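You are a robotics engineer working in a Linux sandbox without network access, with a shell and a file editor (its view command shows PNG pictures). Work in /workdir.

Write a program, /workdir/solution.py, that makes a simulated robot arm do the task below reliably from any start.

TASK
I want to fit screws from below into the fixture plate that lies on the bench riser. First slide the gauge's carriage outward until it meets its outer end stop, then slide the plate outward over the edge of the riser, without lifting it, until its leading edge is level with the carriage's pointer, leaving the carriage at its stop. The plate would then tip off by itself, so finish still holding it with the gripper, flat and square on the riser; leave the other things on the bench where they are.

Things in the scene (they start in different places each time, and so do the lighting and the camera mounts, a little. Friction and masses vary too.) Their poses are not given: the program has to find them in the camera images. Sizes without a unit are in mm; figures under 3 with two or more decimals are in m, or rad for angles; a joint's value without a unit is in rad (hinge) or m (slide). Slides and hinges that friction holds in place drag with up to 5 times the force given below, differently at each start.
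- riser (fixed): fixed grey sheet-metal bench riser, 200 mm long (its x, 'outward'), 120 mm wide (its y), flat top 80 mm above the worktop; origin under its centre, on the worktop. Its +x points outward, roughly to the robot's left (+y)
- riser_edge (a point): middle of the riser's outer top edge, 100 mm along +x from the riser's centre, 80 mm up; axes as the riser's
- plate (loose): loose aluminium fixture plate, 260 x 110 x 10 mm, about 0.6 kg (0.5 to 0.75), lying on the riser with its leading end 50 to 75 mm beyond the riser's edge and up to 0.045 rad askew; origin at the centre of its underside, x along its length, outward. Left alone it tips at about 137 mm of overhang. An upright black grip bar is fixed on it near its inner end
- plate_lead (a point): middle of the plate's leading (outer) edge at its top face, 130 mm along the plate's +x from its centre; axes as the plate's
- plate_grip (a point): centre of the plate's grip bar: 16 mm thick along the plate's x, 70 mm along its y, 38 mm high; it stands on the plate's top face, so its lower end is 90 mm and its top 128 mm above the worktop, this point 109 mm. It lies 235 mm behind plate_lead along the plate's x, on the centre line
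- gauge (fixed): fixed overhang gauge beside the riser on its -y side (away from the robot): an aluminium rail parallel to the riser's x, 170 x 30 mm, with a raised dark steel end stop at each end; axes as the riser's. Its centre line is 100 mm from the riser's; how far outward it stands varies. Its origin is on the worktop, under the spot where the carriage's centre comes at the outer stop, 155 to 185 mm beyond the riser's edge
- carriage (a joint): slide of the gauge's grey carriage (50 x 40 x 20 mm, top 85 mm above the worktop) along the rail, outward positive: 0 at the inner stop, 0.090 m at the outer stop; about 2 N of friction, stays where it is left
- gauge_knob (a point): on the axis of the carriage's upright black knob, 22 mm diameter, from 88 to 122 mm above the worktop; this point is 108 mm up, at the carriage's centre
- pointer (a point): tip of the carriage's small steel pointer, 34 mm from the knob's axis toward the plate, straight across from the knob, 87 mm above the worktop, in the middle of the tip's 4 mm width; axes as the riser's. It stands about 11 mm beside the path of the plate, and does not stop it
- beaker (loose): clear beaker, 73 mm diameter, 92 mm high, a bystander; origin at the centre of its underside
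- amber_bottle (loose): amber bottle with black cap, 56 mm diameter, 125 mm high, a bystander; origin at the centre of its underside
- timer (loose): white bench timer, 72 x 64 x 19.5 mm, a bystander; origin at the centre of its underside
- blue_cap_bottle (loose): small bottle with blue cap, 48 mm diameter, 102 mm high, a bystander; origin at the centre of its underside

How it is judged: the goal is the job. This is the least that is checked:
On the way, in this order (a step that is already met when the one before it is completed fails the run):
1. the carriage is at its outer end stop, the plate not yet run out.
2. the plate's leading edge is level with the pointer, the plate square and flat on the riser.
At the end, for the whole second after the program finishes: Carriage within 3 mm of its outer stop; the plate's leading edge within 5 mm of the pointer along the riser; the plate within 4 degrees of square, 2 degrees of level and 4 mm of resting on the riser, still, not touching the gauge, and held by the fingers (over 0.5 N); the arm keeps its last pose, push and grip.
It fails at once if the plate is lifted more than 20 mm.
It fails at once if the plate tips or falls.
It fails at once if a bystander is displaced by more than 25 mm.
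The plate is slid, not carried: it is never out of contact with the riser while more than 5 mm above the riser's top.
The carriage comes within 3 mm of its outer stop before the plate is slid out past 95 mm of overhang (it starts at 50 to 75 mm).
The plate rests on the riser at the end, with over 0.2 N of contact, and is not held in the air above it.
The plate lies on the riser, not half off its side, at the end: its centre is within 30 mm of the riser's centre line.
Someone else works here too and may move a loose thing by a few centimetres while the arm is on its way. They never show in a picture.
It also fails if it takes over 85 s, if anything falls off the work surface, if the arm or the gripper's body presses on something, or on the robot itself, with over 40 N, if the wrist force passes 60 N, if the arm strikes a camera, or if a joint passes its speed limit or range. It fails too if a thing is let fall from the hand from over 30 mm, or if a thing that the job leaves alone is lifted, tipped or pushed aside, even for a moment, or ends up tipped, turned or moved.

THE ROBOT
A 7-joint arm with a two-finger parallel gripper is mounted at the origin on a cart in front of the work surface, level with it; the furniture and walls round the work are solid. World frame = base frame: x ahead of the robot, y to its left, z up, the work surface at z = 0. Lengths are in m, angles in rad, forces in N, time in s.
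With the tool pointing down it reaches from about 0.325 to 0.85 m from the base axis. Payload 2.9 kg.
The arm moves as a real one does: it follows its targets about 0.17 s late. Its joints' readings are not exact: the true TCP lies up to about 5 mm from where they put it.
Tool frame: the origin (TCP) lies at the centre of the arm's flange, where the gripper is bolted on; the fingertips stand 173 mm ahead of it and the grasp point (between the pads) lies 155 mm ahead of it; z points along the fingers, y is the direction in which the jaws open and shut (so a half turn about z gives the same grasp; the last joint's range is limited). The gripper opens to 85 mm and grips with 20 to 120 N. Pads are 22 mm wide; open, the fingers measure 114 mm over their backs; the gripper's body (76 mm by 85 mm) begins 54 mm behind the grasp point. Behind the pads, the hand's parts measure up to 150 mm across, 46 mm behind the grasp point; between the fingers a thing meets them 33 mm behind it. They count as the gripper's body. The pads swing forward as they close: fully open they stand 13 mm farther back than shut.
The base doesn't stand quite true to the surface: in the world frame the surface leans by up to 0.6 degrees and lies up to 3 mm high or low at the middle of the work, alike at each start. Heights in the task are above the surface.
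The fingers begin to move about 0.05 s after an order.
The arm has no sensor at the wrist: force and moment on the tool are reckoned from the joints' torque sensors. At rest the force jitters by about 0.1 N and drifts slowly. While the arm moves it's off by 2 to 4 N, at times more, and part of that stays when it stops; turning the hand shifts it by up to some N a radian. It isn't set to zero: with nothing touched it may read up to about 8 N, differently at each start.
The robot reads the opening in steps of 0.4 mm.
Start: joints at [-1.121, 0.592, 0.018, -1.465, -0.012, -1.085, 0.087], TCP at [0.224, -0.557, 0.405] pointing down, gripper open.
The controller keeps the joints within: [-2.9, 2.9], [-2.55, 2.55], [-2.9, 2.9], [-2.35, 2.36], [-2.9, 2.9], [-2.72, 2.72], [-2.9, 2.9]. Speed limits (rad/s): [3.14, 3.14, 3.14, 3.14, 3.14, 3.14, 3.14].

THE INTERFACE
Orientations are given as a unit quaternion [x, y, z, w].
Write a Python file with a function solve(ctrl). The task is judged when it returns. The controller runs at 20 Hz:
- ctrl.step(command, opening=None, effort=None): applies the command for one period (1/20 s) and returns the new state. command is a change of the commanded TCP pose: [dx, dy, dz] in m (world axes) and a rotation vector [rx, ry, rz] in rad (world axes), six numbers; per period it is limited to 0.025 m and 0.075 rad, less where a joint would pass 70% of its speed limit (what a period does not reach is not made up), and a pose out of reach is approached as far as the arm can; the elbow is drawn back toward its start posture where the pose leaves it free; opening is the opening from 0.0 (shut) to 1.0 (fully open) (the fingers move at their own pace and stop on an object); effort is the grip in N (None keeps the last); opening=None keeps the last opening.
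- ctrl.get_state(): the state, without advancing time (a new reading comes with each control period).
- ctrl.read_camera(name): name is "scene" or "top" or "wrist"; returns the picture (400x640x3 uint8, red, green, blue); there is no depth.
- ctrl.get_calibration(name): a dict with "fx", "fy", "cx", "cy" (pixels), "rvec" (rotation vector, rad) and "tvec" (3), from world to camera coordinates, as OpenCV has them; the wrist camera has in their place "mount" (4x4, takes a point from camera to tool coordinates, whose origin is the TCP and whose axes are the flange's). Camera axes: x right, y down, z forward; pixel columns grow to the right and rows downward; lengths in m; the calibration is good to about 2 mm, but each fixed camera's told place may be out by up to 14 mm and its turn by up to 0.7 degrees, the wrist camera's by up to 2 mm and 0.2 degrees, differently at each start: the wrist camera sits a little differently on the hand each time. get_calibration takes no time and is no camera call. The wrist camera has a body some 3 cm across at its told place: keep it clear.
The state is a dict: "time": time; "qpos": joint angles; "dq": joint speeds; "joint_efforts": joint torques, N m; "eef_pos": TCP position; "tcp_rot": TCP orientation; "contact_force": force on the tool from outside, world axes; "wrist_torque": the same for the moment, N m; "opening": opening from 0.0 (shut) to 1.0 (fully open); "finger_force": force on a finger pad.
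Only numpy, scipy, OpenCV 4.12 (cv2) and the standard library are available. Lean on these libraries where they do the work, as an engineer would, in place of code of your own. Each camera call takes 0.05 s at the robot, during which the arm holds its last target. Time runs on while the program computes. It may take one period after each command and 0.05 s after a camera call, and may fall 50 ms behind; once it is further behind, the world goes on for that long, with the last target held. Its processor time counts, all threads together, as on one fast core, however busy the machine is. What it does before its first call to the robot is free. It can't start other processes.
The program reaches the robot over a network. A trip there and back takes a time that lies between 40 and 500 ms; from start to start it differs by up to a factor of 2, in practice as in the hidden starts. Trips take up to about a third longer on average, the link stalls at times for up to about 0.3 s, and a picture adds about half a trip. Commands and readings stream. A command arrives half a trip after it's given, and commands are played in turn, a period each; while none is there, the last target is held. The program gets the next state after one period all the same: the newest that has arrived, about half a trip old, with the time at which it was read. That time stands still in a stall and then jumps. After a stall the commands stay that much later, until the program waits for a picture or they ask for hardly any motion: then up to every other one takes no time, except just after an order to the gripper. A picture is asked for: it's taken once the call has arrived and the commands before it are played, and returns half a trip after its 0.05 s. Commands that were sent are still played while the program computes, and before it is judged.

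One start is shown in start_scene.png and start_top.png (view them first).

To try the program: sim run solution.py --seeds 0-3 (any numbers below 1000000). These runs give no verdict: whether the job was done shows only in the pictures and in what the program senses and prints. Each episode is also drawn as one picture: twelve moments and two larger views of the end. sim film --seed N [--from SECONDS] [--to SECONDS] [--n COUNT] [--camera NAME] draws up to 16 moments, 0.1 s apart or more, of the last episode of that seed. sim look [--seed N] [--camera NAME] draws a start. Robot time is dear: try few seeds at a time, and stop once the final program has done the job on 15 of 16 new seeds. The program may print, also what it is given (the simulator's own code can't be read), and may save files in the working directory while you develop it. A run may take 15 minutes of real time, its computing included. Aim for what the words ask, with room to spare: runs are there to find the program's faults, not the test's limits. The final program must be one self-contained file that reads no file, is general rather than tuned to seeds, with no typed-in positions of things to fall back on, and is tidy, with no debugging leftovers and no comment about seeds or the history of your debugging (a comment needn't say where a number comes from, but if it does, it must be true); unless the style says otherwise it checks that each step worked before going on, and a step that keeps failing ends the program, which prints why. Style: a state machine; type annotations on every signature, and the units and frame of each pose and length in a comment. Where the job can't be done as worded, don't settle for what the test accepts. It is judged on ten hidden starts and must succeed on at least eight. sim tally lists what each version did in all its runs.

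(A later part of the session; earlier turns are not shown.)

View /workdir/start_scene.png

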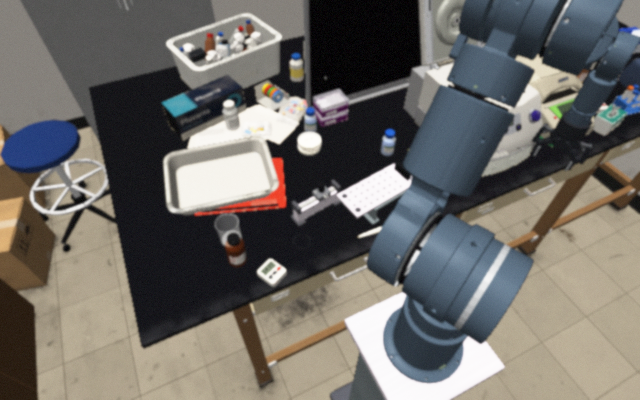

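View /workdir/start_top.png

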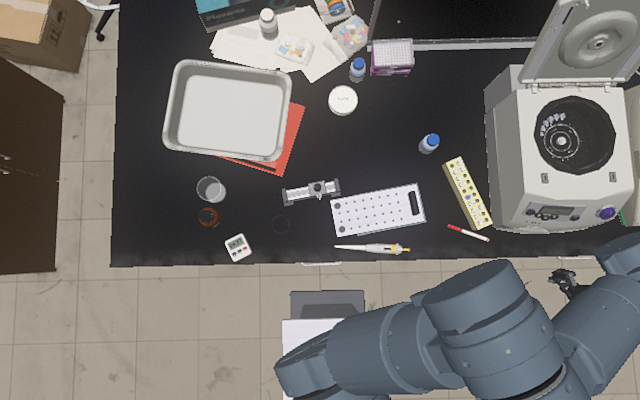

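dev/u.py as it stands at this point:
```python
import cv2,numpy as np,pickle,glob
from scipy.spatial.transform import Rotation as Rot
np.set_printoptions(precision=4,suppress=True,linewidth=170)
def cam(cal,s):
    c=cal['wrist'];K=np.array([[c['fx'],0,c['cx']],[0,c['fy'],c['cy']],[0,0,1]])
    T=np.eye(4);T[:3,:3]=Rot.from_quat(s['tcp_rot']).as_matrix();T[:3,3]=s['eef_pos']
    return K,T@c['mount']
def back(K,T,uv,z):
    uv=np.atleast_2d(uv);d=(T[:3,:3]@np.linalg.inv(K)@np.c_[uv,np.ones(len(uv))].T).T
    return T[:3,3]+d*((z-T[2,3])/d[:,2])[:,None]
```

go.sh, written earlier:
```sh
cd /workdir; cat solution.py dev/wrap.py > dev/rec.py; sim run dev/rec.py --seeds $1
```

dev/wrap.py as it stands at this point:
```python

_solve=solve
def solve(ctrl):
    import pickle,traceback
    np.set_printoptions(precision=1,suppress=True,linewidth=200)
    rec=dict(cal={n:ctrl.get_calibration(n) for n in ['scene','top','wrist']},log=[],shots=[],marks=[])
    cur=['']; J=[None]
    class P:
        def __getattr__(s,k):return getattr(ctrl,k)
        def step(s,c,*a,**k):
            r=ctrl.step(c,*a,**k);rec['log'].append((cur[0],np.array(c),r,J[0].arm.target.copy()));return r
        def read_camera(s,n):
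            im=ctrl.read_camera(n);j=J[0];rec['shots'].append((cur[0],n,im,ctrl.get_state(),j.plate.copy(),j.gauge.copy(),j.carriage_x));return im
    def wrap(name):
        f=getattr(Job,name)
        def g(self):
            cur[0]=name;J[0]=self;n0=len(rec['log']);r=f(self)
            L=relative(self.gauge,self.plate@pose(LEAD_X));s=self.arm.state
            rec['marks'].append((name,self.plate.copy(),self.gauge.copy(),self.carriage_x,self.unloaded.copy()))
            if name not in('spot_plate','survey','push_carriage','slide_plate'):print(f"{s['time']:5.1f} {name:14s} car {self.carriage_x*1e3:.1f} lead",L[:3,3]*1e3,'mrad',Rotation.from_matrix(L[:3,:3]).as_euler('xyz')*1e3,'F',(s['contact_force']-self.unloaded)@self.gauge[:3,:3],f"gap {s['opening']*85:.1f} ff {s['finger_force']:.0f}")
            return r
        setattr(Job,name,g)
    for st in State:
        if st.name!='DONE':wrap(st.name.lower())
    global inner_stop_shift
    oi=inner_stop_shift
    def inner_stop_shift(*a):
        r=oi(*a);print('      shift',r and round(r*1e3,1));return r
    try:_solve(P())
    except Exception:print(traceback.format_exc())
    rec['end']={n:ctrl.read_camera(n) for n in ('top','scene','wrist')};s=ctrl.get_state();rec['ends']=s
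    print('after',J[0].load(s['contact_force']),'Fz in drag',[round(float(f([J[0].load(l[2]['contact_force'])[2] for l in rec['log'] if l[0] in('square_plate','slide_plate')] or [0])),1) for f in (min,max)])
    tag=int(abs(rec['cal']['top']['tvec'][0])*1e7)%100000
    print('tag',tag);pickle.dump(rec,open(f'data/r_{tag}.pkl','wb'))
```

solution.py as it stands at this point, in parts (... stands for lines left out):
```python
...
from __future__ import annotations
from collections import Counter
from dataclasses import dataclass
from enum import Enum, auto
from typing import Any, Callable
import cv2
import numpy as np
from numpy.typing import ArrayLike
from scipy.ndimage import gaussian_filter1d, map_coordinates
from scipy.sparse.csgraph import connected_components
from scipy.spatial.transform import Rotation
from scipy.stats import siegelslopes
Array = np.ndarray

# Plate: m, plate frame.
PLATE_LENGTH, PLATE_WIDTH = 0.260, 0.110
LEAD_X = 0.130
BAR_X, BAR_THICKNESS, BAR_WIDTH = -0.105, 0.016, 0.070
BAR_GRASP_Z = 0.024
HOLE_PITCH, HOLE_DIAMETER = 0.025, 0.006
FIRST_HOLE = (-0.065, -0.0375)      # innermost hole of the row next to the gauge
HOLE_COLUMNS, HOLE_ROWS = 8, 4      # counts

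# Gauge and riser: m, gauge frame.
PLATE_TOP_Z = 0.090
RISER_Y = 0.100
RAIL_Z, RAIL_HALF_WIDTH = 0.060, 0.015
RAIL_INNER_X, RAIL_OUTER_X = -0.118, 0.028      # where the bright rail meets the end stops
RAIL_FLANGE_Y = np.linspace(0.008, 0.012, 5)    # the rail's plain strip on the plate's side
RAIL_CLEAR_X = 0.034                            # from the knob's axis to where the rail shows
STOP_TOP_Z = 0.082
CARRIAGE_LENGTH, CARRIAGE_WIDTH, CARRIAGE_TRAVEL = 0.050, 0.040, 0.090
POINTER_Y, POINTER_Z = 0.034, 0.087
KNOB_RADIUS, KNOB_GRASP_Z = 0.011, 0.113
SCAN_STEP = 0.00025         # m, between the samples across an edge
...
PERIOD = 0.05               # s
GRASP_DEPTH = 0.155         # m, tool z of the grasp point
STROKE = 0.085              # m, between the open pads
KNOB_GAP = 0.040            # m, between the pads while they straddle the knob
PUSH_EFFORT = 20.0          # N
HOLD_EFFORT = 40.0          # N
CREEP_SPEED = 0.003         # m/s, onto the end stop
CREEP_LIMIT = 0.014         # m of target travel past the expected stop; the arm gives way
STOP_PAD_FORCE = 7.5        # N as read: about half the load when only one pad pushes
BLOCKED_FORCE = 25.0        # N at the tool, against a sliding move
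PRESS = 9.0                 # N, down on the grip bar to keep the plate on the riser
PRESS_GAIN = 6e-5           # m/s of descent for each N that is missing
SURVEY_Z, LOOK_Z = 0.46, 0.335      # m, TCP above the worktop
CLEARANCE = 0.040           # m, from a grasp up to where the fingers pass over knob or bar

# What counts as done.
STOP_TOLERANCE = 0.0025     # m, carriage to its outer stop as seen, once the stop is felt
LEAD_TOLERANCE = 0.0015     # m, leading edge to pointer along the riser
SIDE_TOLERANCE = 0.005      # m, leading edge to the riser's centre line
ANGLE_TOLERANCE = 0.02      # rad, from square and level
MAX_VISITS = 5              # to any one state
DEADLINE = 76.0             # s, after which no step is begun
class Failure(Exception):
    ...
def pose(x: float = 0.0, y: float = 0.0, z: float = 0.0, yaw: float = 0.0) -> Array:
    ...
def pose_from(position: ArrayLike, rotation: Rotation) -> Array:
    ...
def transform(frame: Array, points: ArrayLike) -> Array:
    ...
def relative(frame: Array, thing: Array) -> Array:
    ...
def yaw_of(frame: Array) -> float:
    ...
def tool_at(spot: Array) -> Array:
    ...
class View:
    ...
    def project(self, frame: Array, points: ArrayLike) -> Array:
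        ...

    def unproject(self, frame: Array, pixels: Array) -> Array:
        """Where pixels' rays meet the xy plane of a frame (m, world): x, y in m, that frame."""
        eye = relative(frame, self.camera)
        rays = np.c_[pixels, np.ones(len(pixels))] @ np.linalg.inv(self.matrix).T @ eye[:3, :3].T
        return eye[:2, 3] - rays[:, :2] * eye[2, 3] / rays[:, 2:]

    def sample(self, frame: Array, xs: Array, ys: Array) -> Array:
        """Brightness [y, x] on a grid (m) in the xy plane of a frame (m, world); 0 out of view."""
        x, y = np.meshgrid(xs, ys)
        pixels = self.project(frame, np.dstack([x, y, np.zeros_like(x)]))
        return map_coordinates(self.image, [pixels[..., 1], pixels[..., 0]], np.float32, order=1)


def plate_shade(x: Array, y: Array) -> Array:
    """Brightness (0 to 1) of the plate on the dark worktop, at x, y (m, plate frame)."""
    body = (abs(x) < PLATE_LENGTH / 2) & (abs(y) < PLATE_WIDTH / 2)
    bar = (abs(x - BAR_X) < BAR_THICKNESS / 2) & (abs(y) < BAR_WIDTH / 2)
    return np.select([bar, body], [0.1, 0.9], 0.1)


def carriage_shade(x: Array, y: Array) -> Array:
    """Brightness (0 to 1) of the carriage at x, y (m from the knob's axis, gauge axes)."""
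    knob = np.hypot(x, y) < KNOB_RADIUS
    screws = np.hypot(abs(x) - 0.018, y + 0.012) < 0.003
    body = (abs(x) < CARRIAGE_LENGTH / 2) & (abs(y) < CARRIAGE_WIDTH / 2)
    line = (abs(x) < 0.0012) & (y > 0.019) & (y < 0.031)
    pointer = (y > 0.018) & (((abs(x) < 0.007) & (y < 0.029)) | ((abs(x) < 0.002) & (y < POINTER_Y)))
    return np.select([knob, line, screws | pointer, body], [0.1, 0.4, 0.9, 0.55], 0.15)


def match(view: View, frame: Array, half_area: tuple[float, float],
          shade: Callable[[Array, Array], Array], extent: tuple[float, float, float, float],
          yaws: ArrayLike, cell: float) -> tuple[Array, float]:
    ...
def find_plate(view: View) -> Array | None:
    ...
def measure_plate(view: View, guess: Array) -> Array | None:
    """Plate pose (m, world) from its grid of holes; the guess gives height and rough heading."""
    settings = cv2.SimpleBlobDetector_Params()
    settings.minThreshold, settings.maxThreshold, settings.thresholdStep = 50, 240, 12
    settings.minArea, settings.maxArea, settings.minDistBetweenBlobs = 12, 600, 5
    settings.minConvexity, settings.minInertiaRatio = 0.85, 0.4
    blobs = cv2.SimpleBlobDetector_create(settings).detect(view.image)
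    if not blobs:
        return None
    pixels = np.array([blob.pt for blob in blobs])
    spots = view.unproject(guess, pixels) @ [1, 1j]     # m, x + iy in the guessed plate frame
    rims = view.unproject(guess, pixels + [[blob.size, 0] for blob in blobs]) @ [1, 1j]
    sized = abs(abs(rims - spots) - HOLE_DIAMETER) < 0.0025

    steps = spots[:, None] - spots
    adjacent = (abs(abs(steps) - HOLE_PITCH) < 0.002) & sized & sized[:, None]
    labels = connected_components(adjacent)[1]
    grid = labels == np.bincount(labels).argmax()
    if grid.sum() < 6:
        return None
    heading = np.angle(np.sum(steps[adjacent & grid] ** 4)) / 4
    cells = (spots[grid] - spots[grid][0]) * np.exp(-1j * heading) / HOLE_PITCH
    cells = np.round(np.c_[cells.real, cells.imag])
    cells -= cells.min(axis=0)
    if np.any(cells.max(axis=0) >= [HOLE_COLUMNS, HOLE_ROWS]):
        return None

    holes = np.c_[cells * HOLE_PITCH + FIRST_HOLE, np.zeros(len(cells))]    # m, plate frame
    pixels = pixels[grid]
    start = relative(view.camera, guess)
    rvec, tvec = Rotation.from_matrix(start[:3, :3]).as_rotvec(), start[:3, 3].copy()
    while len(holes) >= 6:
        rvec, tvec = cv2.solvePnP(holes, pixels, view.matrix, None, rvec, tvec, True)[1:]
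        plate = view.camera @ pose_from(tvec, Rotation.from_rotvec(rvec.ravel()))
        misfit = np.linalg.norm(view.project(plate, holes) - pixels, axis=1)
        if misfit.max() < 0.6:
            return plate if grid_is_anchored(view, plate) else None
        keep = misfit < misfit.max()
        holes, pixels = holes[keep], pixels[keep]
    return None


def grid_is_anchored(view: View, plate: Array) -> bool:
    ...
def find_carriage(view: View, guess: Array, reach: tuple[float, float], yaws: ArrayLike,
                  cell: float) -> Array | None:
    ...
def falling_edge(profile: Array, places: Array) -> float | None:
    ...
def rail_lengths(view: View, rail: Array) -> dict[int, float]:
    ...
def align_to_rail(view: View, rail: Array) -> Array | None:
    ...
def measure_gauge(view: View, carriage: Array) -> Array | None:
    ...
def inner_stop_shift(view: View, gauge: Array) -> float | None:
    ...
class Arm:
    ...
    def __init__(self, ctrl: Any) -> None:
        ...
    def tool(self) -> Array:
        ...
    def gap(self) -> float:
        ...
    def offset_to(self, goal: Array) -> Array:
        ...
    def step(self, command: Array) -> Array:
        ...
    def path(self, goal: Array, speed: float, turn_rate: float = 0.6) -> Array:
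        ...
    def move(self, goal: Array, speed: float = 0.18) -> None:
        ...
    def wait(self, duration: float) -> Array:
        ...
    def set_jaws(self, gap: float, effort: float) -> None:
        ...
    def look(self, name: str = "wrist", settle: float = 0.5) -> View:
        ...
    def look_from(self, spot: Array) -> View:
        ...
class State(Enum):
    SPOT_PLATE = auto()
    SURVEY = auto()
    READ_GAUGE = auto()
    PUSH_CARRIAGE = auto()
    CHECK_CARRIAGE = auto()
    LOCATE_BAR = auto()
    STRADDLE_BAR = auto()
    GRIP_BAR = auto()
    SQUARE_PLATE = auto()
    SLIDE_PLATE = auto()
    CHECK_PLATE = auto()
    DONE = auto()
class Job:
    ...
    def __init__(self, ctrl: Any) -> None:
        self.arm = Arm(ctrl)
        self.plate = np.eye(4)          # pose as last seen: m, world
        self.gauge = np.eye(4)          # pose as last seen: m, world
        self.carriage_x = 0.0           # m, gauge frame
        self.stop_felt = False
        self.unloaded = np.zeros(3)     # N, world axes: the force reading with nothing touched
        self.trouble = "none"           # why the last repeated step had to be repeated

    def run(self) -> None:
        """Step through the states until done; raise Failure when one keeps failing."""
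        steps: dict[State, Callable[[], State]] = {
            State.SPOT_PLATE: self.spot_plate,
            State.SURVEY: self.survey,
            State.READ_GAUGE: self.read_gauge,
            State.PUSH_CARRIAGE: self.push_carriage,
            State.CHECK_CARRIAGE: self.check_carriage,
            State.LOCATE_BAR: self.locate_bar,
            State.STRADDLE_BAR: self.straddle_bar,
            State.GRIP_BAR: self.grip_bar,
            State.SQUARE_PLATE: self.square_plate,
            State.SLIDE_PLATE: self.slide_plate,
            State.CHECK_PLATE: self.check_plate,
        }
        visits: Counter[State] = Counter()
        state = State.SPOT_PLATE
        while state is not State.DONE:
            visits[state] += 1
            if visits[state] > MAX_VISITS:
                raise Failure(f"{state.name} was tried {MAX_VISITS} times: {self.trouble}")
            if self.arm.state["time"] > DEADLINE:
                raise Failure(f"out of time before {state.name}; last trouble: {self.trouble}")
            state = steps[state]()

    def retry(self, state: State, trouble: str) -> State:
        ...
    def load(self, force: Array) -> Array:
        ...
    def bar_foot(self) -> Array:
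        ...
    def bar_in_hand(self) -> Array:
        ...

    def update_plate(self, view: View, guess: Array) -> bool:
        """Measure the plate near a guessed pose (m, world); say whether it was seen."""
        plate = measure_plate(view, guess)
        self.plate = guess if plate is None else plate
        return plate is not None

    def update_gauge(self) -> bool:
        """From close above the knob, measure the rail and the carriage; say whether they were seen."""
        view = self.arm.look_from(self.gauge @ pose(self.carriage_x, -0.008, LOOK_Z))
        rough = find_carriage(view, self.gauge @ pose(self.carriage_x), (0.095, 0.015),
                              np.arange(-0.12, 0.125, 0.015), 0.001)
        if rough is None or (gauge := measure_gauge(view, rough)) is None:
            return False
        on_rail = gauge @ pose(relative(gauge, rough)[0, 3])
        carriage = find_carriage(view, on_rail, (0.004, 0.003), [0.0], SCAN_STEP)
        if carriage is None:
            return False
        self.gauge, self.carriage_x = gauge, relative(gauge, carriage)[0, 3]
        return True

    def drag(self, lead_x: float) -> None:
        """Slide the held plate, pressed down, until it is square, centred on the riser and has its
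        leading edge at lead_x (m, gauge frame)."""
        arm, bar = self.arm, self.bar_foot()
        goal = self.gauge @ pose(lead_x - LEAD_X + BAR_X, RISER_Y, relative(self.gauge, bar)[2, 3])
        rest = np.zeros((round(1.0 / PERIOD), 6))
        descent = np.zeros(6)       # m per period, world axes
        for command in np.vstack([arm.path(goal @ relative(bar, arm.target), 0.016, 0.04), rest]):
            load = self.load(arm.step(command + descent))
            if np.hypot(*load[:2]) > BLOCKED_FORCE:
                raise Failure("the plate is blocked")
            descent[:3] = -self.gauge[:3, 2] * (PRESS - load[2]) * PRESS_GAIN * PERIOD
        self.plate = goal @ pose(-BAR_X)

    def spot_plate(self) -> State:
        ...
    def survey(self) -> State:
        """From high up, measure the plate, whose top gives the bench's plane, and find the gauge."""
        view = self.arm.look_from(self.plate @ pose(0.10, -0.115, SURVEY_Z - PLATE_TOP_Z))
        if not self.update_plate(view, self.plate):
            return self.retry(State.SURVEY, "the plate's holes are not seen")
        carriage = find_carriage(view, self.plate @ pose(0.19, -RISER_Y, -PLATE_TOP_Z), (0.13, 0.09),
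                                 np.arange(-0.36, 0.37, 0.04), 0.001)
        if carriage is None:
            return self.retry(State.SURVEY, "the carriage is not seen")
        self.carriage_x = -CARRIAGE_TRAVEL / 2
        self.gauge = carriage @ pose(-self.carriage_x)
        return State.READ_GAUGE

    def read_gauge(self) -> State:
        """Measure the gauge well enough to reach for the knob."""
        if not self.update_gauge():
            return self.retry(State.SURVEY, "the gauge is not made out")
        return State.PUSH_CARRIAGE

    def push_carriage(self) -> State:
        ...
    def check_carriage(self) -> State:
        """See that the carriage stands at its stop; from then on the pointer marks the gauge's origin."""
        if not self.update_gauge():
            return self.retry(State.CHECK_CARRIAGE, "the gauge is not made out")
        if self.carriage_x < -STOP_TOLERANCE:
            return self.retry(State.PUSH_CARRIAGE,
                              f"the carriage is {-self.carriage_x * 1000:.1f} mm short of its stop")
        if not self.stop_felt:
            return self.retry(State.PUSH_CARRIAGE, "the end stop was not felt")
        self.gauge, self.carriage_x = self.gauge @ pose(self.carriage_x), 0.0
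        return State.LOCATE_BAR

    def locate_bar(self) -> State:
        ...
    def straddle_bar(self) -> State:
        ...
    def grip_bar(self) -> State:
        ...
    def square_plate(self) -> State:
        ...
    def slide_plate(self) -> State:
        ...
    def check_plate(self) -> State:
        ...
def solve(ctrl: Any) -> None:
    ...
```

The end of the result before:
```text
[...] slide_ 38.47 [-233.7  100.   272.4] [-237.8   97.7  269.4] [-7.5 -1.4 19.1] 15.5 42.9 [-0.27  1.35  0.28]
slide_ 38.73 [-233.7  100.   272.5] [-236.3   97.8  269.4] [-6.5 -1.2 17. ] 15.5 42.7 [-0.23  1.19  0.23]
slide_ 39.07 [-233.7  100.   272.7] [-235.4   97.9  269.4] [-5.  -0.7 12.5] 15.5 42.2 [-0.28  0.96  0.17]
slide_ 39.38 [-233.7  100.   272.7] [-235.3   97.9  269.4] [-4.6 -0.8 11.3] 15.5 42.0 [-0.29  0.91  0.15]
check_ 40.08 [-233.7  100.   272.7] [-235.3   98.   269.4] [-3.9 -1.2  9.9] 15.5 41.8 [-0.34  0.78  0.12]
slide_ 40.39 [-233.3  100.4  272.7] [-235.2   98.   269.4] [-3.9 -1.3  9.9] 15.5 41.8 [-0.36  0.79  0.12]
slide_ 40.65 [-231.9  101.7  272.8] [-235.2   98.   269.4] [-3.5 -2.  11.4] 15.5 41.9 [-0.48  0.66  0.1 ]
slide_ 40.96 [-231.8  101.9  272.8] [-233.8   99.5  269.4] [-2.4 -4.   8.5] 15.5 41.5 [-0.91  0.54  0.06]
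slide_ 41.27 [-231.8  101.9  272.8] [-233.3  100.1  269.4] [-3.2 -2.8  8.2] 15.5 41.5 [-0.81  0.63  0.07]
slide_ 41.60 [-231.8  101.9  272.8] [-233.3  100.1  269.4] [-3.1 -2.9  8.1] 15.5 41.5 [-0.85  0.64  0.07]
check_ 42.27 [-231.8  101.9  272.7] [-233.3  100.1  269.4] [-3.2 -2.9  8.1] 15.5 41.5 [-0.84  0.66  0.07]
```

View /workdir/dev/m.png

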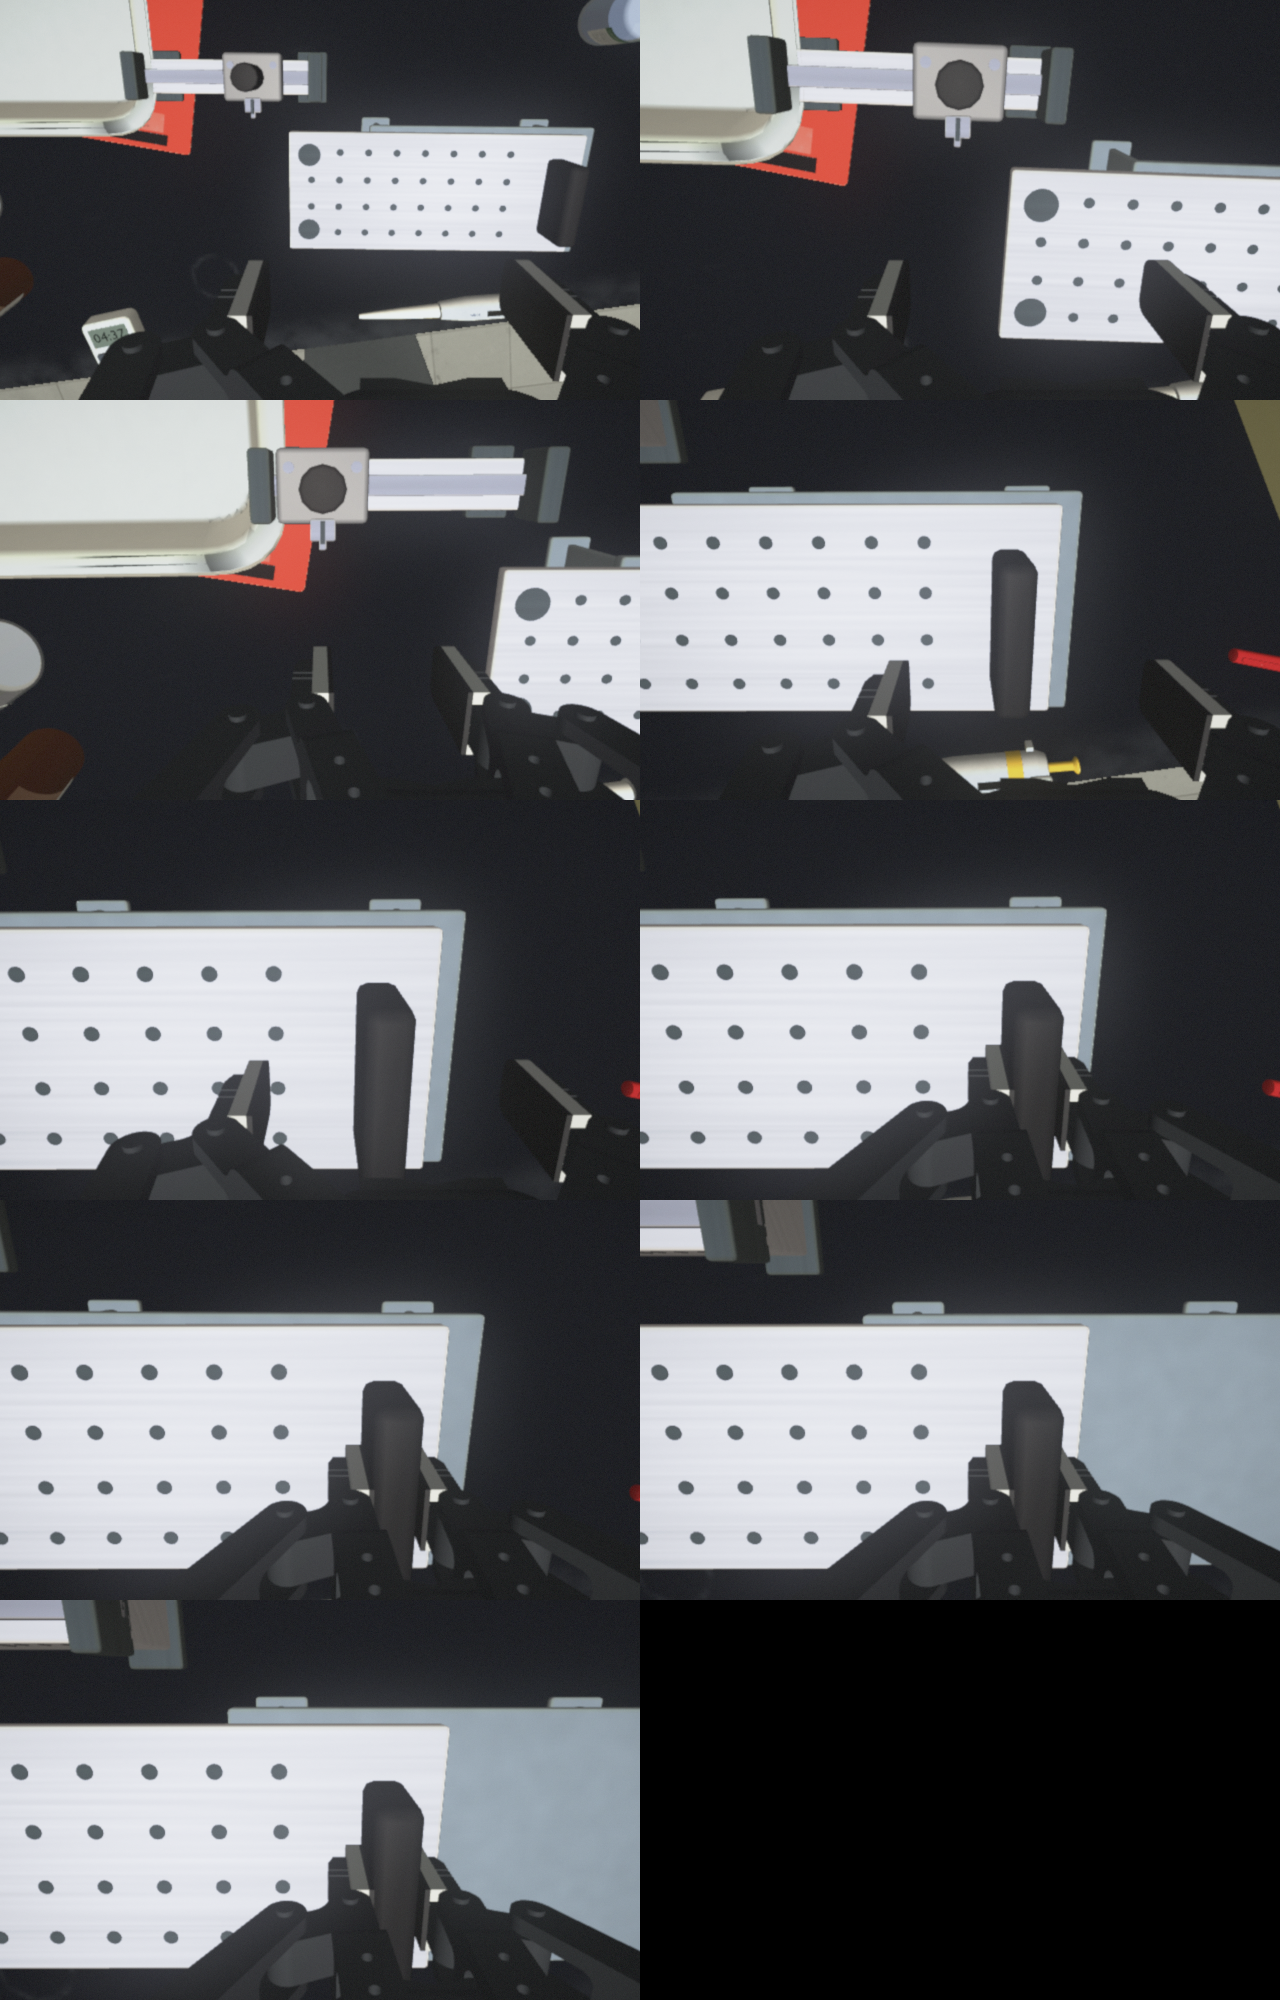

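```bash
cd /workdir/dev; cat > t1.py <<'E'
import sys;sys.path.insert(0,'..')
from u import *
import solution as S
d=pickle.load(open(f'../data/r_{sys.argv[1]}.pkl','rb'));s=d['shots'][int(sys.argv[2])]
V=S.View(np.ascontiguousarray(s[2].min(2)),*cam(d['cal'],s[3]))
def tr(f,e,a):
    if e=='return' and f.f_code.co_name in('measure_plate','grid_is_anchored'):
        L=f.f_locals;print(f.f_code.co_name,f.f_lineno,{k:L.get(k) for k in('misfit','metal','bar','beside','heading')})
        if 'rims' in L:print((abs(L['rims']-L['spots'])*1e3).round(1),L['grid'].sum(),np.sort(abs(L['steps']),axis=1)[:,1])
    return tr
sys.settrace(tr);print(S.measure_plate(V,s[4]));sys.settrace(None)
cv2.imwrite('m.png',cv2.resize(s[2][...,::-1],None,fx=2,fy=2))
E
python3 t1.py 6120 1
```

View /workdir/dev/m.png

```text
measure_plate 218 {'misfit': None, 'metal': None, 'bar': None, 'beside': None, 'heading': np.float64(-0.014877256215117709)}
[ 5.9 11.9 11.8 11.9  7.   6.7  6.6  6.8  7.   6.7  6.6 19.6  6.9  6.7  6.8  6.6  6.5  6.9  6.6  6.5  7.   6.8  6.6  6.5  6.7  6.6  6.4  6.7  6.9  7.   6.7  6.9  6.8
  6.4  6.7 20.1] 31 [0.0247 0.0149 0.0149 0.0149 0.025  0.0249 0.0249 0.0249 0.0249 0.0249 0.0251 0.0226 0.0248 0.0248 0.0249 0.0249 0.0249 0.025  0.0249 0.0226 0.0249 0.0249 0.0249 0.0248
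 0.0248 0.0249 0.0249 0.0227 0.0249 0.0249 0.0248 0.0248 0.0249 0.0247 0.0249 0.0227]
None
```

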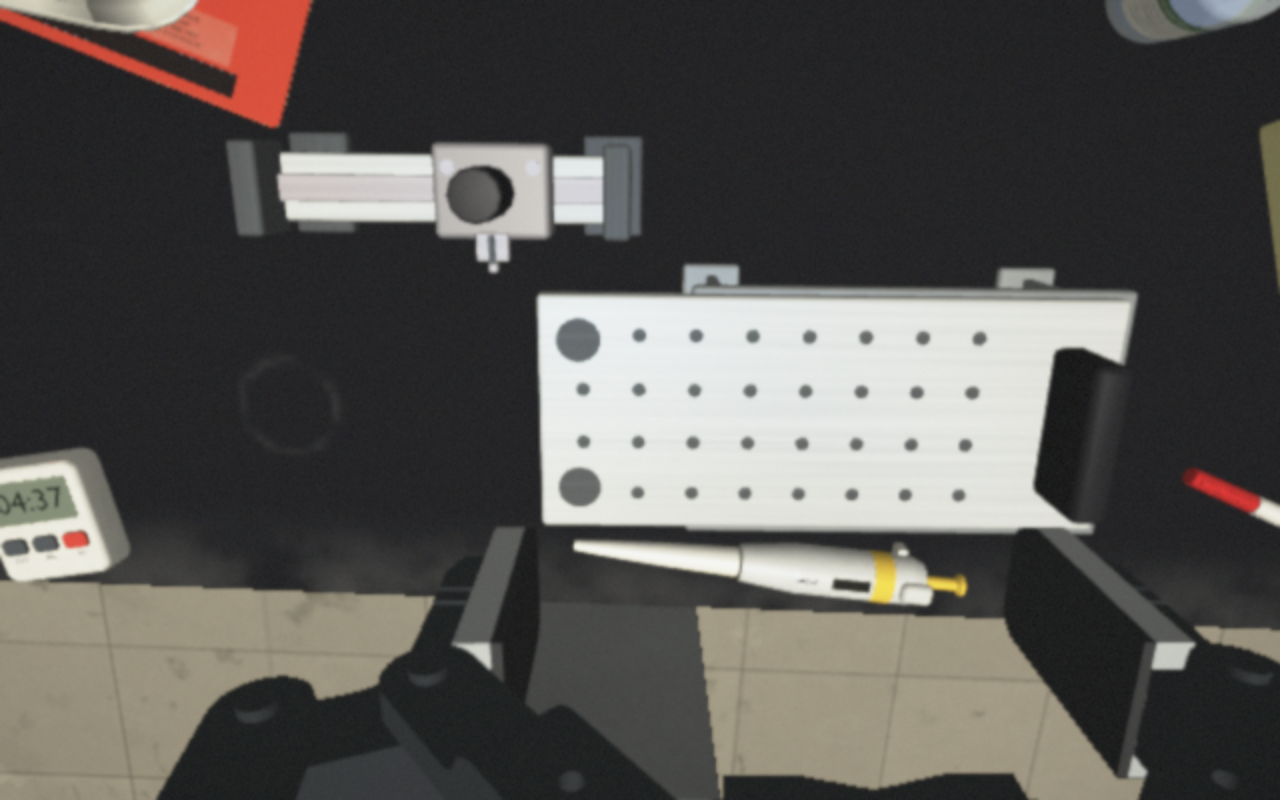

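```bash
cd /workdir; python3 - <<'E'
s=open('solution.py').read()
def between(a,b,new):
    global s
    i=s.index(a);j=s.index(b,i);s=s[:i]+new+s[j:]
def rep(a,b):
    global s
    assert a in s,a
    s=s.replace(a,b)
rep("0.025, 0.006","0.025, 0.0066")
between("    sized = abs","    labels =",'''    rings = spots[:, None] + HOLE_DIAMETER * np.exp(2j * np.pi * np.arange(12) / 12)
    metal = view.brightness(guess, rings.real, rings.imag)
    likely = ((abs(abs(rims - spots) - HOLE_DIAMETER) < 0.002)
              & (metal.min(axis=1) > 0.75 * metal.max(axis=1)))

    steps = spots[:, None] - spots
    adjacent = (abs(abs(steps) - HOLE_PITCH) < 0.002) & likely & likely[:, None]
    meshed = adjacent.sum(axis=1) >= 2
    adjacent &= meshed & meshed[:, None]
''')
between("    def sample(","\n\ndef plate_shade",'''    def brightness(self, frame: Array, x: Array, y: Array) -> Array:
        """Brightness at points x, y (m) in the xy plane of a frame (m, world); 0 out of view."""
        pixels = self.project(frame, np.stack([x, y, np.zeros_like(x)], axis=-1))
        return map_coordinates(self.image, [pixels[..., 1], pixels[..., 0]], np.float32, order=1)

    def sample(self, frame: Array, xs: Array, ys: Array) -> Array:
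        """Brightness [y, x] on a grid (m) in the xy plane of a frame (m, world)."""
        return self.brightness(frame, *np.meshgrid(xs, ys))
''')
between("        rest = np.zeros((round","        self.plate = goal @",'''        offset = arm.offset_to(goal @ relative(bar, arm.target))
        duration = max(np.linalg.norm(offset[:3]) / DRAG_SPEED,
                       np.linalg.norm(offset[3:]) / DRAG_TURN_RATE, 0.5)      # s
        remaining, press = 1.0, self.load(arm.wait(PERIOD))[2]
        while remaining > 0:
            # Joint friction upsets the press when a joint reverses: slow down until it is restored.
            pace = np.clip(1.3 - abs(press - PRESS) / 10.0, 0.25, 1.0)
            share = min(remaining, pace * PERIOD / duration)
            press = self.press_step(offset * share)
            remaining -= share
        for _ in range(round(1.0 / PERIOD)):
            self.press_step(np.zeros(6))
''')
rep("    def drag(",'''    def press_step(self, command: Array) -> float:
        """Give a command (m, rad, world axes) while regulating the press; return the press (N)."""
        load = self.load(self.arm.state["contact_force"])
        if np.hypot(*load[:2]) > BLOCKED_FORCE:
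            raise Failure("the plate is blocked")
        rise = (load[2] - PRESS) * PRESS_GAIN * PERIOD      # m, along the gauge's z
        self.arm.step(command + np.r_[self.gauge[:3, 2] * rise, 0, 0, 0])
        return load[2]

    def drag(''')
rep("PRESS = 9.0   ","DRAG_SPEED = 0.012          # m/s, of the held plate\nDRAG_TURN_RATE = 0.04       # rad/s, of the held plate\nPRESS = 11.0  ")
rep("BLOCKED_FORCE = 25.0","BLOCKED_FORCE = 30.0")
rep("        visits: Counter[State] = Counter()\n","")
rep("visits[state]","self.visits[state]")
rep("        self.trouble = \"none\"","        self.visits: Counter[State] = Counter()\n        self.trouble = \"none\"")
rep('''        view = self.arm.look_from(self.plate @ pose(0.10, -0.115, SURVEY_Z - PLATE_TOP_Z))
''','''        aside = 0.012 * (self.visits[State.SURVEY] - 1)     # m, plate frame: a new view each try
        view = self.arm.look_from(
            self.plate @ pose(0.10 - aside, -0.115 + aside / 2, SURVEY_Z - PLATE_TOP_Z))
''')
rep('''    def update_gauge(self) -> bool:
        """From close above the knob, measure the rail and the carriage; say whether they were seen."""
        view = self.arm.look_from(self.gauge @ pose(self.carriage_x, -0.008, LOOK_Z))
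''','''    def update_gauge(self, attempt: int) -> bool:
        """From close above the knob, measure the rail and the carriage; say whether they were seen."""
        aside = 0.005 * (attempt - 1)       # m, gauge frame: a new view each try
        view = self.arm.look_from(self.gauge @ pose(self.carriage_x, -0.008 - aside, LOOK_Z))
''')
s=s.replace("self.update_gauge():","self.update_gauge(self.visits[State.READ_GAUGE]):",1).replace("self.update_gauge():","self.update_gauge(self.visits[State.CHECK_CARRIAGE]):",1)
rep("[0.1, 0.4, 0.9, 0.55], 0.15","[0.15, 0.4, 0.85, 0.65], 0.15")
open('solution.py','w').write(s)
w=open('dev/wrap.py').read()
w=w.replace("    try:_solve","""    global match
    om=match;sc=[]
    def match(*a):
        r=om(*a);sc.append(round(r[1],2));return r
    try:_solve""").replace("print('tag',tag)","print('tag',tag,sc)").replace("'slide_plate')]","'slide_plate') ]").replace("'push_carriage','slide_plate')","'push_carriage','slide_plate','straddle_bar','square_plate','check_plate')")
w=w.replace("    for st in State","""    ug=Job.update_gauge
    def u(self,a):
        r=ug(self,a);sc.append(f'car{self.carriage_x*1e3:.1f}');return r
    Job.update_gauge=u
    for st in State""")
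open('dev/wrap.py','w').write(w)
E
(cd dev; python3 t1.py 6120 1|tail -4); bash dev/go.sh 3-6
```

```text
[[-0.0283 -0.9996  0.0098  0.4714]
 [ 0.9996 -0.0283  0.0004 -0.1218]
 [-0.0002  0.0098  1.      0.089 ]
 [ 0.      0.      0.      1.    ]]
seed 3: ran (47.56 s, 0.21 s of it while the program computed)
  peaks (forces smoothed over 0.04 s; joint_speed as a share of its limit): {'wrist_N': 35.45, 'joint_speed': 0.15}
  printed:
      8.3 read_gauge     car -70.4 lead [-88.   98.1  90. ] mrad [-0.   0.   3.4] F [ 0.   0.4 -0.1] gap 84.9 ff 0
     19.5 check_carriage car 0.0 lead [-87.1  97.7  90. ] mrad [0.  0.  1.5] F [-1.6 -0.5  0.1] gap 40.0 ff 0
     22.6 locate_bar     car 0.0 lead [-87.6  95.9  91. ] mrad [0.9 0.9 2.1] F [-0.1 -0.7 -0.6] gap 84.9 ff 0
     29.6 grip_bar       car 0.0 lead [-88.6  96.2  91.1] mrad [1.3 1.5 1.1] F [ 2.  -2.5 17.3] gap 15.5 ff 43
    Back to SQUARE_PLATE: the plate is not square on the riser
          shift 1.5
    Done, holding the plate: leading edge -0.6 mm from the pointer, +1.4 mm off centre, 0.2 deg off square, 0.2 deg off level, pressed down with 11 N
    after [-4.3  0.9 10.7] Fz in drag [5.0, 35.0]
    tag 6120 [0.92, 0.89, 0.91, 0.9, 'car-70.4', 0.9, 0.89, 'car0.6']
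seed 4: ran (50.3 s, 0.22 s of it while the program computed)
  peaks (forces smoothed over 0.04 s; joint_speed as a share of its limit): {'wrist_N': 28.95, 'joint_speed': 0.14}
  printed:
      8.5 read_gauge     car -71.7 lead [-101.9   99.3   90. ] mrad [-0.   0.   0.1] F [-0.2 -1.2 -2. ] gap 84.9 ff 0
     20.7 check_carriage car 0.0 lead [-99.6 100.6  90. ] mrad [ 0.   0.  -5.8] F [ 0.2 -1.8 -0.7] gap 40.0 ff 0
     23.8 locate_bar     car 0.0 lead [-100.4   97.    91.5] mrad [-3.6  0.5 -6.3] F [-2.4  1.1 -0.1] gap 84.9 ff 0
     29.9 grip_bar       car 0.0 lead [-102.4   98.4   91.3] mrad [-1.2 -0.1 -6.3] F [0.5 0.3 7.2] gap 15.5 ff 41
          shift 1.2
    Done, holding the plate: leading edge -1.1 mm from the pointer, -2.4 mm off centre, 0.1 deg off square, 0.1 deg off level, pressed down with 9 N
    after [-5.2  1.8  9.4] Fz in drag [2.9, 28.3]
    tag 61319 [0.93, 0.9, 0.92, 0.91, 'car-71.7', 0.9, 0.88, 'car0.7']
seed 5: ran (50.2 s, 0.22 s of it while the program computed)
  peaks (forces smoothed over 0.04 s; joint_speed as a share of its limit): {'wrist_N': 28.19, 'joint_speed': 0.14}
  printed:
      8.8 read_gauge     car -71.1 lead [-105.7  100.2   90. ] mrad [  0.    0.  -23.2] F [-6.8  1.5  0.6] gap 84.9 ff 0
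     21.4 check_carriage car 0.0 lead [-103.5   99.7   90. ] mrad [  0.   0. -30.] F [-0.9 -0.7  1.7] gap 40.0 ff 0
     24.5 locate_bar     car 0.0 lead [-103.9   97.6   90.4] mrad [ -0.1   1.7 -30.1] F [-0.3  2.8 -0.1] gap 84.9 ff 0
     30.9 grip_bar       car 0.0 lead [-106.    97.5   90.5] mrad [ -0.    3.1 -33. ] F [ 2.5  3.8 10.6] gap 15.5 ff 41
          shift 0.9
    Done, holding the plate: leading edge +0.0 mm from the pointer, -1.5 mm off centre, 0.6 deg off square, 0.3 deg off level, pressed down with 11 N
    after [-6.1  1.3 11.1] Fz in drag [4.8, 29.6]
    tag 7699 [0.93, 0.88, 0.9, 0.89, 'car-71.1', 0.89, 0.88, 'car0.8']
seed 6: ran (54.07 s, 0.23 s of it while the program computed)
  peaks (forces smoothed over 0.04 s; joint_speed as a share of its limit): {'wrist_N': 38.13, 'joint_speed': 0.15}
  printed:
      9.0 read_gauge     car -89.2 lead [-115.8  101.    90. ] mrad [ 0.   0.  32.4] F [3.4 7.3 1.3] gap 84.9 ff 0
     22.2 check_carriage car 0.0 lead [-115.3  101.9   90. ] mrad [ 0.  0. 30.] F [ 1.  -0.6 -1. ] gap 40.0 ff 0
     25.5 locate_bar     car 0.0 lead [-115.9  100.5   90.8] mrad [ 0.8  0.4 30.8] F [ 1.  -0.1  0.7] gap 84.9 ff 0
     32.5 grip_bar       car 0.0 lead [-117.8  100.    90.9] mrad [-0.1  1.7 29.9] F [1.5 1.7 6.4] gap 15.5 ff 41
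    Back to SQUARE_PLATE: the plate is not square on the riser
          shift 1.2
    Done, holding the plate: leading edge -0.5 mm from the pointer, +1.5 mm off centre, 0.2 deg off square, 0.1 deg off level, pressed down with 9 N
    after [-2.3 -0.1  8.7] Fz in drag [7.3, 37.3]
    tag 56523 [0.91, 0.9, 0.92, 0.91, 'car-89.2', 0.92, 0.91, 'car0.8']
seed 3 drawn, picture: /workdir/pics/film_12_3.png
seed 4 drawn, picture: /workdir/pics/film_12_4.png
seed 5 drawn, picture: /workdir/pics/film_12_5.png
seed 6 drawn, picture: /workdir/pics/film_12_6.png
4 run
```

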